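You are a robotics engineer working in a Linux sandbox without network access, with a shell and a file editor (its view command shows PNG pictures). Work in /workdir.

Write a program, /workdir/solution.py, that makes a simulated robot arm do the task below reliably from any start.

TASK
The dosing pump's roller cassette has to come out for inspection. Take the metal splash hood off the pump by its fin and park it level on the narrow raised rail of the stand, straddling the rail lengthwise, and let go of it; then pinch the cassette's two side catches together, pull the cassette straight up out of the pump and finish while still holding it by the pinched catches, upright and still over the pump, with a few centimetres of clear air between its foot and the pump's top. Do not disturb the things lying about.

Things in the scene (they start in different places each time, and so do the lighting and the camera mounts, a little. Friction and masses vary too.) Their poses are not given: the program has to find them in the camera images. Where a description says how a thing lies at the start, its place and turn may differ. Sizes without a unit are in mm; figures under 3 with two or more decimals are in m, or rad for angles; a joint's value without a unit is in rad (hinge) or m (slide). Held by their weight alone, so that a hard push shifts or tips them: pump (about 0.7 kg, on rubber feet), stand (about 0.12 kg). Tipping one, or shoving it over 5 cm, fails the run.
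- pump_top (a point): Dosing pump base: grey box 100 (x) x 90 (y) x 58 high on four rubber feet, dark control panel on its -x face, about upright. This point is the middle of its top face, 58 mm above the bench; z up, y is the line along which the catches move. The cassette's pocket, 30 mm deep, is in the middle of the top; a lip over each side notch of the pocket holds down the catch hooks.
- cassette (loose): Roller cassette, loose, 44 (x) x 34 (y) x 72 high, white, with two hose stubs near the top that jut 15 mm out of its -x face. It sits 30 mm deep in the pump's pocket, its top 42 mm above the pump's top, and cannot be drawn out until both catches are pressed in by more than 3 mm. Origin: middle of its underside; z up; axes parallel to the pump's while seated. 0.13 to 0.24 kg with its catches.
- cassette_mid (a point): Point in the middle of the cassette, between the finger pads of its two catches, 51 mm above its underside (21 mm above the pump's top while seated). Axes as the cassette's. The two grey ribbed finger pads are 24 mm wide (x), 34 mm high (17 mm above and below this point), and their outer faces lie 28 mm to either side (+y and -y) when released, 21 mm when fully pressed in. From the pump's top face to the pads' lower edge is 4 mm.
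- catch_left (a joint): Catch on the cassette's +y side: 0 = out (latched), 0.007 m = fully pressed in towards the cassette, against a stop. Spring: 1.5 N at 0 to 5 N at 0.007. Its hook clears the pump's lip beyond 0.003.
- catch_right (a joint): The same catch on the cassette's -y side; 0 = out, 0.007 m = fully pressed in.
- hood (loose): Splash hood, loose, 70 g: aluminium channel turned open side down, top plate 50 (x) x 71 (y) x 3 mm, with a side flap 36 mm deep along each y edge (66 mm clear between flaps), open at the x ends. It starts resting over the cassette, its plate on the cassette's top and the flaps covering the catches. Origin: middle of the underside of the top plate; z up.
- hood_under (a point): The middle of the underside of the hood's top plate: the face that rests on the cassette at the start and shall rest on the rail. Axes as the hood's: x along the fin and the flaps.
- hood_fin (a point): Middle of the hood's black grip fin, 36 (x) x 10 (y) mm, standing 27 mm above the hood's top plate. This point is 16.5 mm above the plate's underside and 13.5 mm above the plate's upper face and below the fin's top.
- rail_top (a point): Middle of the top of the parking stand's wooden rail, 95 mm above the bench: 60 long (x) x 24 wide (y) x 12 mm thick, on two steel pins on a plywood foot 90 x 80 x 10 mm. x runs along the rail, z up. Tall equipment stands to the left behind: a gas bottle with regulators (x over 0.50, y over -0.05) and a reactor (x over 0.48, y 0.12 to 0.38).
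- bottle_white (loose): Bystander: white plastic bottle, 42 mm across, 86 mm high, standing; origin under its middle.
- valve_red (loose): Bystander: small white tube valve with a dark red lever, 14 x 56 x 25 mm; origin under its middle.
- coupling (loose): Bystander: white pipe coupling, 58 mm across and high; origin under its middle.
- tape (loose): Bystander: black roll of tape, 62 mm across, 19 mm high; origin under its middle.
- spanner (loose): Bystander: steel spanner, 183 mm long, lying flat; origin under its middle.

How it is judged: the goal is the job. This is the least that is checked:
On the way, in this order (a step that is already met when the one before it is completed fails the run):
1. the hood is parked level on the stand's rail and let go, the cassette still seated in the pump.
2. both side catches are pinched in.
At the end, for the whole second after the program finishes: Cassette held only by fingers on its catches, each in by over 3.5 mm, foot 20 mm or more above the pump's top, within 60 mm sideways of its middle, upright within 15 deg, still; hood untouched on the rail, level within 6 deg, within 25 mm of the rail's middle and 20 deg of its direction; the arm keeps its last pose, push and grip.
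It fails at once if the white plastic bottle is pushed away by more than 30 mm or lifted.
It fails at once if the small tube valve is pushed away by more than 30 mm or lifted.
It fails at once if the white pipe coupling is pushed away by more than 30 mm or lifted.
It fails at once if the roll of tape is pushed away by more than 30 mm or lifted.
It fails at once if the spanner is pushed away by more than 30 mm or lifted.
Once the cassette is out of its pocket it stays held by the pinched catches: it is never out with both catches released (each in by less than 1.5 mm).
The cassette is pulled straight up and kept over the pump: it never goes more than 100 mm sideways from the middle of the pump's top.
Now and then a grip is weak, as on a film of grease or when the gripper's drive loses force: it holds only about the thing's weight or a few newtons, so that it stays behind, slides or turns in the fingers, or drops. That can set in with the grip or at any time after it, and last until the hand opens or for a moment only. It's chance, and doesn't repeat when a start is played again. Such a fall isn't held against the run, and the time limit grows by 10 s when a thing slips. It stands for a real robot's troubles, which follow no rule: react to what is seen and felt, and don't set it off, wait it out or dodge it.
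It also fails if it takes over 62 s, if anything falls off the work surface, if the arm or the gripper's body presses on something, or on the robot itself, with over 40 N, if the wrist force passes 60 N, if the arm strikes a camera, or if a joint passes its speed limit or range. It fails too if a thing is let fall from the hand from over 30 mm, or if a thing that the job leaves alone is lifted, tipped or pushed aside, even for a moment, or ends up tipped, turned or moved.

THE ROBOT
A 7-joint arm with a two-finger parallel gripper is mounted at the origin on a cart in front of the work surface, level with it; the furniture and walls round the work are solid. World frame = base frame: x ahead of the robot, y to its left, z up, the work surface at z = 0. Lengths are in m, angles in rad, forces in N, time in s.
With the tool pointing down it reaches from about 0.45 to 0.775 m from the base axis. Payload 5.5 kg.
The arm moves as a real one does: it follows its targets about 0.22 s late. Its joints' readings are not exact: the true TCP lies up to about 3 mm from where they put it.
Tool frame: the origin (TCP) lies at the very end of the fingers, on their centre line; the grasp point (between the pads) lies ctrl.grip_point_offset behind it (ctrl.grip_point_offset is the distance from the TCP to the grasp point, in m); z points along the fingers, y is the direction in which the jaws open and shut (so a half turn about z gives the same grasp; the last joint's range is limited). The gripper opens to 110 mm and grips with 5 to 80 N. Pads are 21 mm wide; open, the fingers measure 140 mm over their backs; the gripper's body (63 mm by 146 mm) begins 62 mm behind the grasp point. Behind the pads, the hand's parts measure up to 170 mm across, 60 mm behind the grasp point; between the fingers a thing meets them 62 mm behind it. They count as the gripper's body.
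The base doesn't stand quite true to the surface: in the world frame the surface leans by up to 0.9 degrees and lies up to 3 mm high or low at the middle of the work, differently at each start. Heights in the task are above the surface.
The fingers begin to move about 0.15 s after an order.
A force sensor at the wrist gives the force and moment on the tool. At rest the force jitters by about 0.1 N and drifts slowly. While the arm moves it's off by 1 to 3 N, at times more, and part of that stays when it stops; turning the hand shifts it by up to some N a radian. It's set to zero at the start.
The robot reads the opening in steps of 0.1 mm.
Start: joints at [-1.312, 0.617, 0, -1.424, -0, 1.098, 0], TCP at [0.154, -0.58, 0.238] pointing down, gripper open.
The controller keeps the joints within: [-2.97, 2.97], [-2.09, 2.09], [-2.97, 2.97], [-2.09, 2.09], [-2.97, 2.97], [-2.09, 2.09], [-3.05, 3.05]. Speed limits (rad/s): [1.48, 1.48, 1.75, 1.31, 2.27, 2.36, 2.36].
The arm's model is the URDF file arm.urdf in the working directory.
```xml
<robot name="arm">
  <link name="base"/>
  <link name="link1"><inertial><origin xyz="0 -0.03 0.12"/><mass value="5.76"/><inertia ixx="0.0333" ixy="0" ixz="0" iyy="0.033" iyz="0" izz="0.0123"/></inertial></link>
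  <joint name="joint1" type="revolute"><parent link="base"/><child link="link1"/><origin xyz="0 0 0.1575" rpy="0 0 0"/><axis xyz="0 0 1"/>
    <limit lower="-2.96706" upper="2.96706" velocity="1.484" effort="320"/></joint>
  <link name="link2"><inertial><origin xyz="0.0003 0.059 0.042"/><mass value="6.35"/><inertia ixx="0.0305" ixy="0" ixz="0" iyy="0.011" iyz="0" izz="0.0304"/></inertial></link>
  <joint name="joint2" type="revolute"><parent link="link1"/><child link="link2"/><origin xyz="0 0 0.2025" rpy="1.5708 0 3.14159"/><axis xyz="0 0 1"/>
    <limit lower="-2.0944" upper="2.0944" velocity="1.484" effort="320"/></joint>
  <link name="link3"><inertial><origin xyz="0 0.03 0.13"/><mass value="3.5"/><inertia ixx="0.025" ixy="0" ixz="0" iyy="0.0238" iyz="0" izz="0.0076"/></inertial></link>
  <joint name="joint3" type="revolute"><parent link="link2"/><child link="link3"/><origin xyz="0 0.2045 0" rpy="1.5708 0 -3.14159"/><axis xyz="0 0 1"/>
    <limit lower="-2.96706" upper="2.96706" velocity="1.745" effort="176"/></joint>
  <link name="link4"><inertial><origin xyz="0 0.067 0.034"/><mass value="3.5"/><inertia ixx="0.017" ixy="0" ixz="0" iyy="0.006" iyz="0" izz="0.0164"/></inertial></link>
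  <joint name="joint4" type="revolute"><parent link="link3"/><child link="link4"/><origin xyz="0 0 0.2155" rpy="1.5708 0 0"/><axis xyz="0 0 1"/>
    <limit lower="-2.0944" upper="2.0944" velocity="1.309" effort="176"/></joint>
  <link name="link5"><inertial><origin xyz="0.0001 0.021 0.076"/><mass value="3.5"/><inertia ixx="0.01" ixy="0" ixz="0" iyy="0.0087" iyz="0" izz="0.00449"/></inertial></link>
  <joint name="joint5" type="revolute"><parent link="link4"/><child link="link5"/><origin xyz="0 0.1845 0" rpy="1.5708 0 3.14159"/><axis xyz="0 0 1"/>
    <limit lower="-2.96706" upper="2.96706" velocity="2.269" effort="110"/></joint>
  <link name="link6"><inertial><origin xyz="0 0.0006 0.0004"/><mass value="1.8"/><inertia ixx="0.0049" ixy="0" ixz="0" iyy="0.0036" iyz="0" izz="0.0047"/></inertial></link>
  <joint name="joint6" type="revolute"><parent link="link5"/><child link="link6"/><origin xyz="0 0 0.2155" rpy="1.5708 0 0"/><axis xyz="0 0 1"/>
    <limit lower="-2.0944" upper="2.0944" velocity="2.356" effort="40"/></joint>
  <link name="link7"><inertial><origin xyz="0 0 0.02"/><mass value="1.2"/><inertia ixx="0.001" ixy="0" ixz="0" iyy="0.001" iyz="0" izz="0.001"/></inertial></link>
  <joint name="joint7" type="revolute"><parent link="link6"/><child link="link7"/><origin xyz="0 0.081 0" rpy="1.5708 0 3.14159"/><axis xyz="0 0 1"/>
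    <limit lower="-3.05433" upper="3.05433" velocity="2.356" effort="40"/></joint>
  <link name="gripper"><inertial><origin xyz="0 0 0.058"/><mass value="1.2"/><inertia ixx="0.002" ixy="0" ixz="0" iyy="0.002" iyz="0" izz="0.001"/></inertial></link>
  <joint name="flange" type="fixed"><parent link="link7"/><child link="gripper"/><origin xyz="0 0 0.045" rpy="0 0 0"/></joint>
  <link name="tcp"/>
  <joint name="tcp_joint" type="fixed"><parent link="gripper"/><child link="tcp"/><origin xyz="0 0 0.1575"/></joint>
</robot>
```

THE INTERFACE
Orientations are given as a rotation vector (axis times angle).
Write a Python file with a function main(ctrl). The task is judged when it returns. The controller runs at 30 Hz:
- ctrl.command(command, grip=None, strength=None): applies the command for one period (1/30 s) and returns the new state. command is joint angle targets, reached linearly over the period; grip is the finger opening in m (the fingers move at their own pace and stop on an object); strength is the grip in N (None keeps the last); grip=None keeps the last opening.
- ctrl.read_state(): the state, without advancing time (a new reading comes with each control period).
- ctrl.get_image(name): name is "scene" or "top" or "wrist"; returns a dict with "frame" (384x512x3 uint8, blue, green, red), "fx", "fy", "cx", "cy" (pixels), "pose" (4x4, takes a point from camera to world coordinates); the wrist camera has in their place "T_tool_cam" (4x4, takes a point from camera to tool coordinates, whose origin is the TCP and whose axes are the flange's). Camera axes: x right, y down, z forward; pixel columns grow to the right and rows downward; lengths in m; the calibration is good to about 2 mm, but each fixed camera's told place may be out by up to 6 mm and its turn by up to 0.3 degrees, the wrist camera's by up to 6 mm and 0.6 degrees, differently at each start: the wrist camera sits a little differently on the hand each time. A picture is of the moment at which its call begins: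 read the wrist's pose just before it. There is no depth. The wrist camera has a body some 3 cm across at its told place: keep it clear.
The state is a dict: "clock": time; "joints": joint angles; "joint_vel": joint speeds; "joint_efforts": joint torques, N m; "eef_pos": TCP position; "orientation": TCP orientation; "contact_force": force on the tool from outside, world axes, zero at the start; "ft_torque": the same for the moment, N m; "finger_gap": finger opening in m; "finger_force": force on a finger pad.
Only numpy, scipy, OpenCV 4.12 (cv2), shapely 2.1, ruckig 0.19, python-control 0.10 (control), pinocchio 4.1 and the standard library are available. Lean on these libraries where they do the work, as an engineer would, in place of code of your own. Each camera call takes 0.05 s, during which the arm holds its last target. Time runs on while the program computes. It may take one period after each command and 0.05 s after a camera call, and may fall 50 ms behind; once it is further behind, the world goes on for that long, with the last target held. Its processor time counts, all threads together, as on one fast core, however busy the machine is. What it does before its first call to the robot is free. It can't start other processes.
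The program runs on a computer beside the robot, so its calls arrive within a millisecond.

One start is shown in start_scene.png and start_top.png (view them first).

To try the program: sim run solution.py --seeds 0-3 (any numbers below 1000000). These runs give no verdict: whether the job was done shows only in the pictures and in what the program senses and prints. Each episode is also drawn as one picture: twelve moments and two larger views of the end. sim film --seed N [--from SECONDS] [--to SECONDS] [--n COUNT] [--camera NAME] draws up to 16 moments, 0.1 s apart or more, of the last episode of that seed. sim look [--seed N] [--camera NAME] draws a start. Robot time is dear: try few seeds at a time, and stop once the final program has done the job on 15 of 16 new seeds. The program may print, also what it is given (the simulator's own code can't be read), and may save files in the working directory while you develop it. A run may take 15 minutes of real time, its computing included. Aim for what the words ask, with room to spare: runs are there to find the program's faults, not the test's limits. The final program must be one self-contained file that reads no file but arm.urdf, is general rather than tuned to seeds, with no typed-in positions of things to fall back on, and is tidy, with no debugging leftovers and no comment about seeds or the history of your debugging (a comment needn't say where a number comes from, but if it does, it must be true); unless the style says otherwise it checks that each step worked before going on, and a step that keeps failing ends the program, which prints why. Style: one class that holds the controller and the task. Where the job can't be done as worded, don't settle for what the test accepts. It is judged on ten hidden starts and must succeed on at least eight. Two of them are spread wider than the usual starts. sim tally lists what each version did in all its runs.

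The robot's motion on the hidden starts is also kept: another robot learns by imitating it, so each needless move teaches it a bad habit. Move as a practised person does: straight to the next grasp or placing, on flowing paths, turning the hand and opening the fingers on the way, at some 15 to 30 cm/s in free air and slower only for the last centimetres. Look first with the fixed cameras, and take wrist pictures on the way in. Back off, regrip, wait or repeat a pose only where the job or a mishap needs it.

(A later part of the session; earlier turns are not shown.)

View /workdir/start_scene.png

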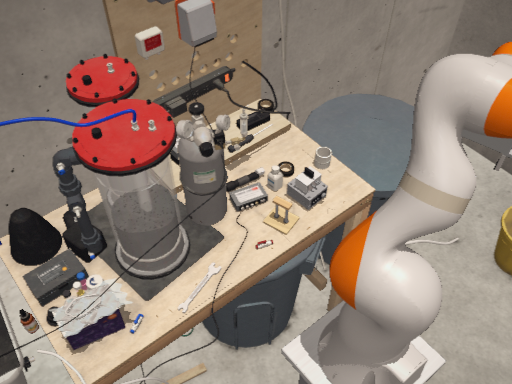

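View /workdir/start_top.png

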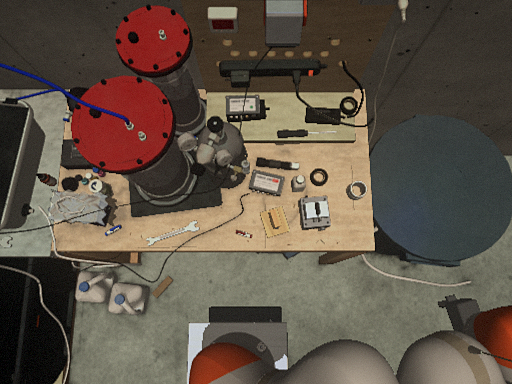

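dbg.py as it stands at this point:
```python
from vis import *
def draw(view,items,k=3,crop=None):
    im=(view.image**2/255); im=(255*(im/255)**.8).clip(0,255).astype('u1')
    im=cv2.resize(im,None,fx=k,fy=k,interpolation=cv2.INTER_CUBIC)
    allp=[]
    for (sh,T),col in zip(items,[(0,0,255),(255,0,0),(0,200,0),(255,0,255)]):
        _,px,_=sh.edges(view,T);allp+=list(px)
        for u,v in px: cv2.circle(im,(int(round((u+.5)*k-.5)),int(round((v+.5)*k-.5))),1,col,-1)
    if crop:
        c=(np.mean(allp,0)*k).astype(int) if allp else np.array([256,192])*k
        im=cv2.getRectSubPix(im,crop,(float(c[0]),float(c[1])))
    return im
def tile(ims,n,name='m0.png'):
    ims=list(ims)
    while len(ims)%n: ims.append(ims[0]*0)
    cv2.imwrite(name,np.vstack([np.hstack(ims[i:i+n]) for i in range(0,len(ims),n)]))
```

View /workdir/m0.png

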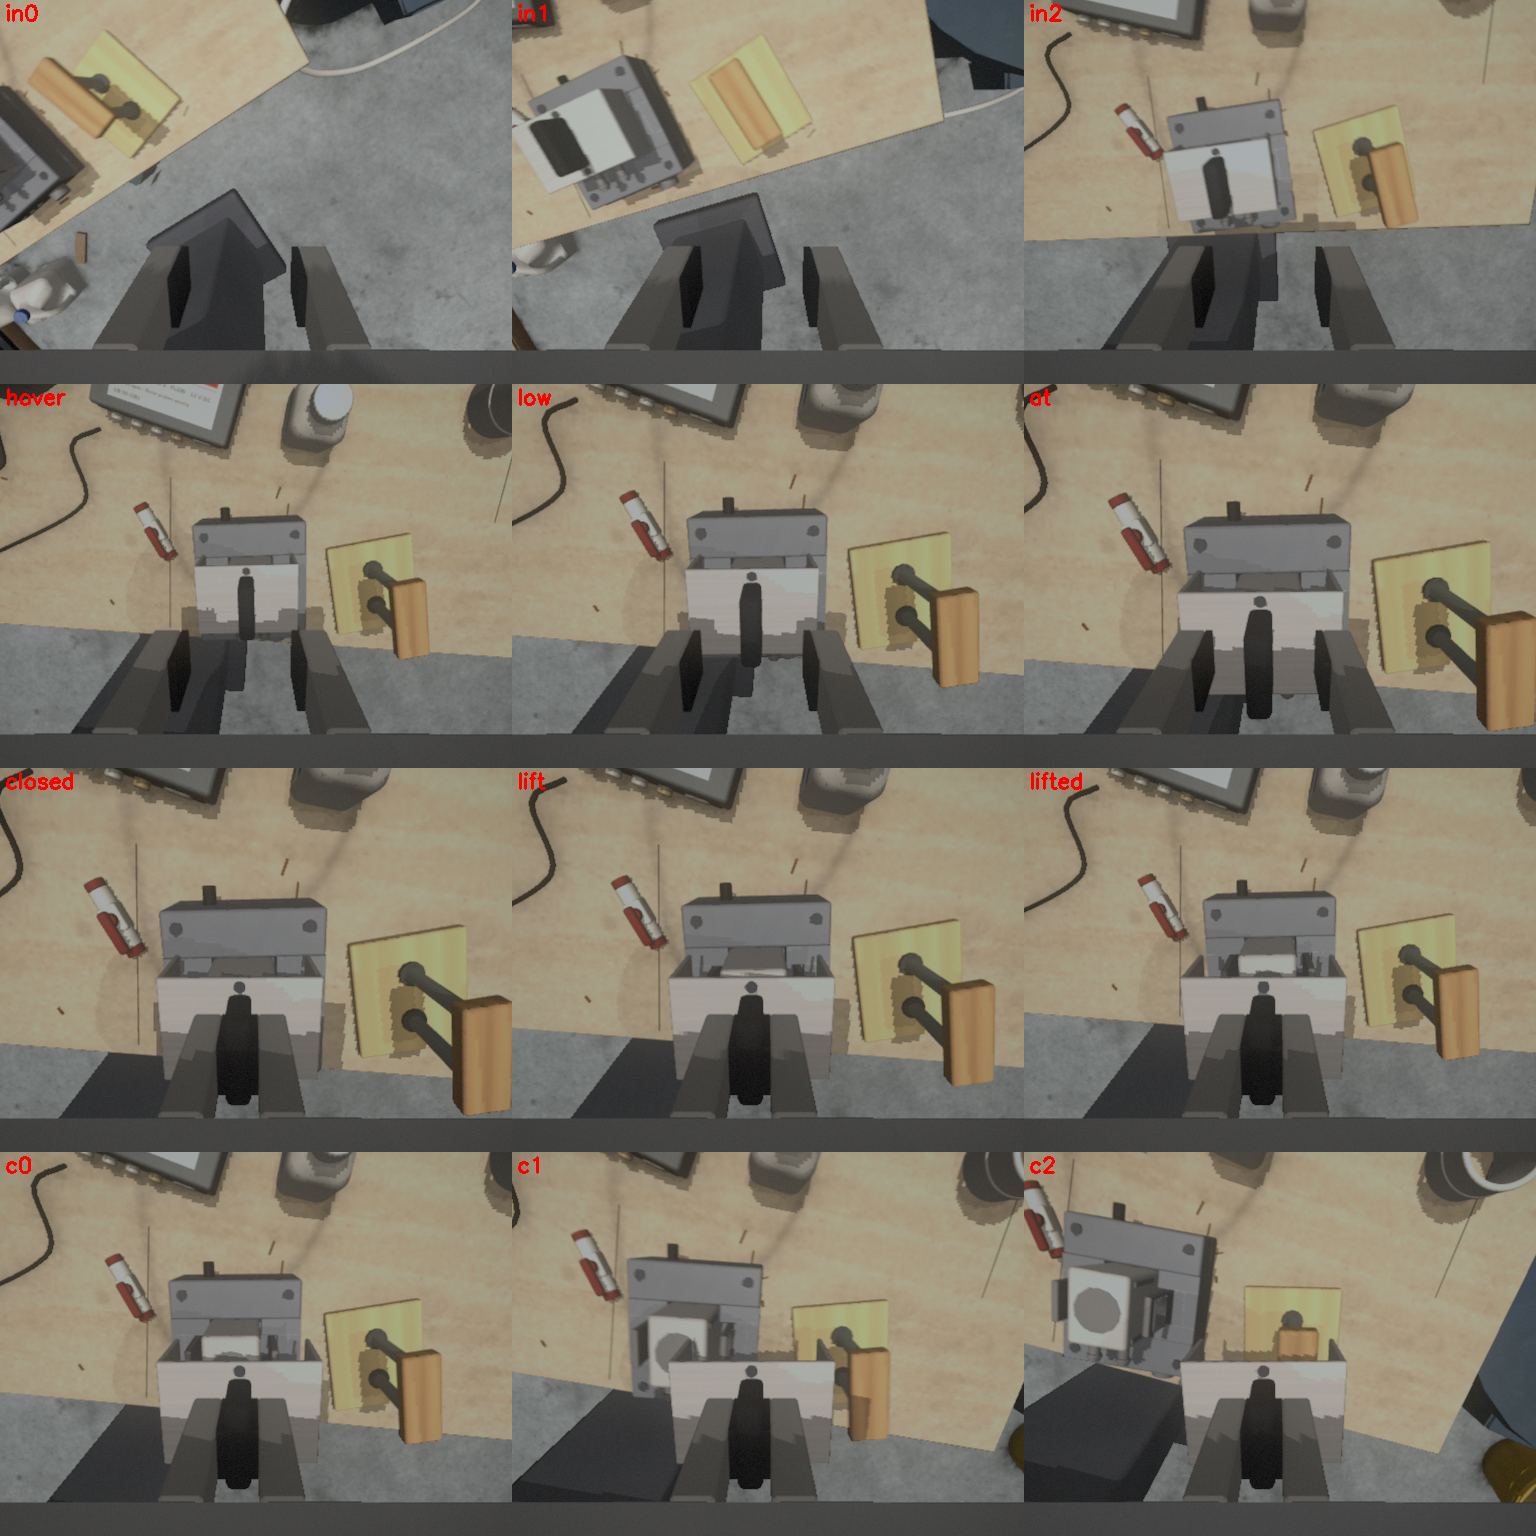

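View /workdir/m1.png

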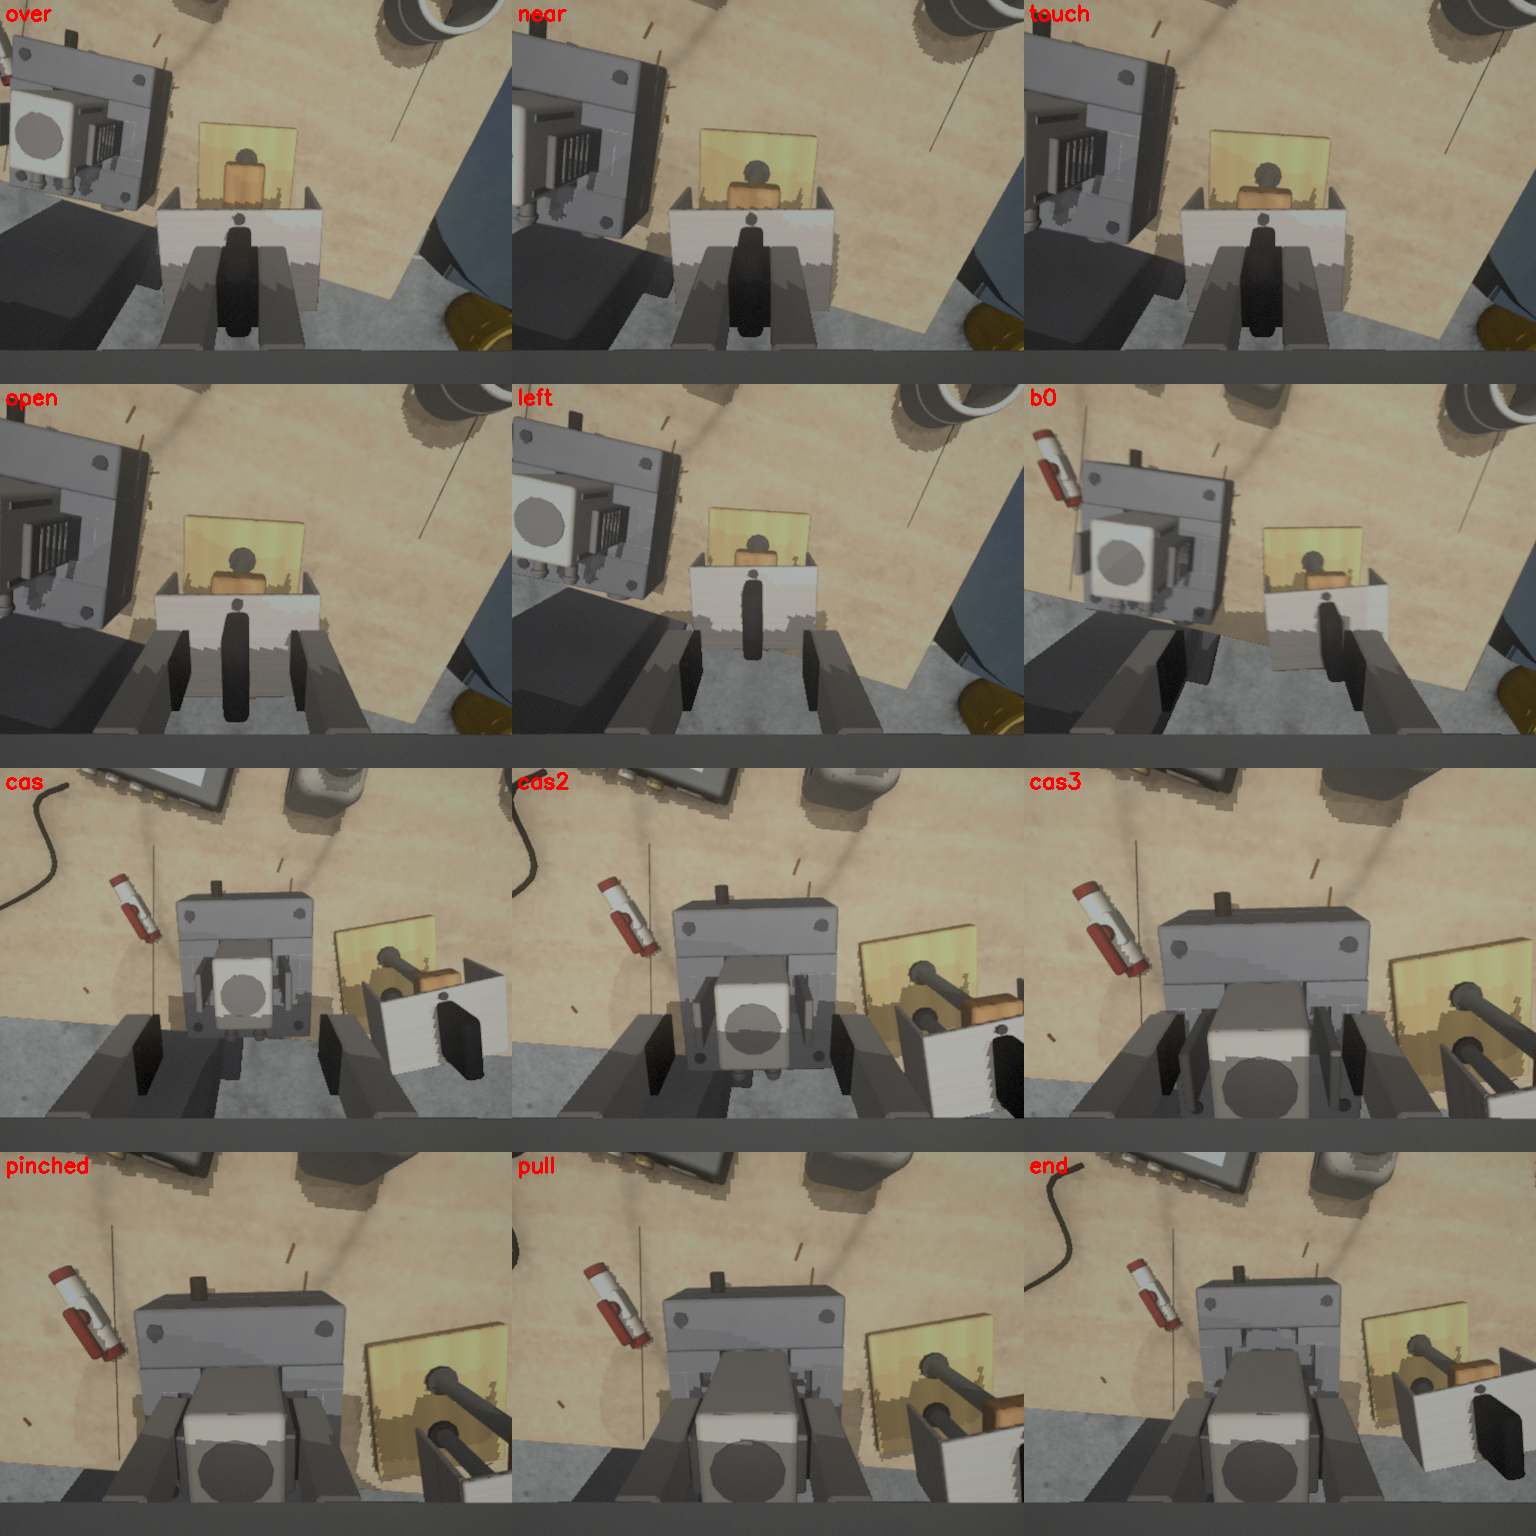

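```bash
cd /workdir; cat > t2.py <<'E'
from dbg import *
import pickle
np.set_printoptions(precision=1,suppress=True,linewidth=200)
D=pickle.load(open('data/ex_470.pkl','rb'))
print(D['mount'][:3,3]*1e3)
pics={t:(st,c) for t,st,c in D['pics']}
def view(t):
    st,c=pics[t];return View(c,pose(st['eef_pos'],st['orientation'])@D['mount'])
hood=Shape(raised(HOOD,100),step=3*MM);pump=Shape(PUMP,raised(HOOD,100)+[box(44,34,58,100)],step=3*MM);stand=Shape(STAND,PINS,step=3*MM)
ims=[]
for t in('in1','in2','hover','low','at'):
    v=view(t);it=[]
    for n,sh,P in(('hood',hood,D['P']),('pump',pump,D['P']),('stand',stand,D['S'])):
        T,q=fit(sh,[v],P,P,[.01,.01,.01,.005,.005,.1],reaches=(10,8,5,3,2,2));it.append((sh,T))
        print(t,n,T[:3,3]*1e3,np.degrees(Rotation.from_matrix(T[:3,:3]).as_rotvec()),round(q,2))
    ims.append(draw(v,it,k=4,crop=(1500,760)))
tile(ims[2:4],1)
E
python3 t2.py
```

View /workdir/m0.png

```text
[ -75.8   -5.5 -135.9]
in1 hood [ 462.3 -165.8   -4.1] [-0.6  0.4  5.1] 0.63
in1 pump [ 459.6 -168.3   -4.9] [0.  0.7 6.2] 0.84
in1 stand [ 449.7 -289.3    2.7] [-0.1 -0.1 14.9] 0.75
in2 hood [ 461.5 -168.2   -3. ] [-0.6  0.6  5.3] 0.66
in2 pump [ 459.7 -170.8   -1.8] [-0.4  0.9  6.4] 0.91
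in2 stand [ 450.  -288.8   -3.3] [ 0.7  0.1 15. ] 0.7
hover hood [ 460.4 -168.8   -3.5] [-0.3  0.5  5.1] 0.76
hover pump [ 458.1 -171.5   -1.6] [-0.4  0.9  6.1] 0.73
hover stand [ 448.6 -291.5   -4.9] [ 0.2  0.2 15.1] 0.84
low hood [ 460.7 -168.4   -2.6] [-0.2  0.5  5. ] 0.66
low pump [ 457.8 -172.3   -8.1] [-0.4  0.7  5.8] 0.81
low stand [ 448.8 -291.1   -3.5] [ 0.2  0.2 15. ] 0.82
at hood [ 460.7 -168.1   -1.5] [-0.1  0.6  4.5] 0.57
at pump [ 458.  -171.2   -1.6] [-0.4  1.   6.2] 0.86
at stand [ 448.8 -290.8   -2.7] [ 0.1  0.2 15.1] 0.76
```

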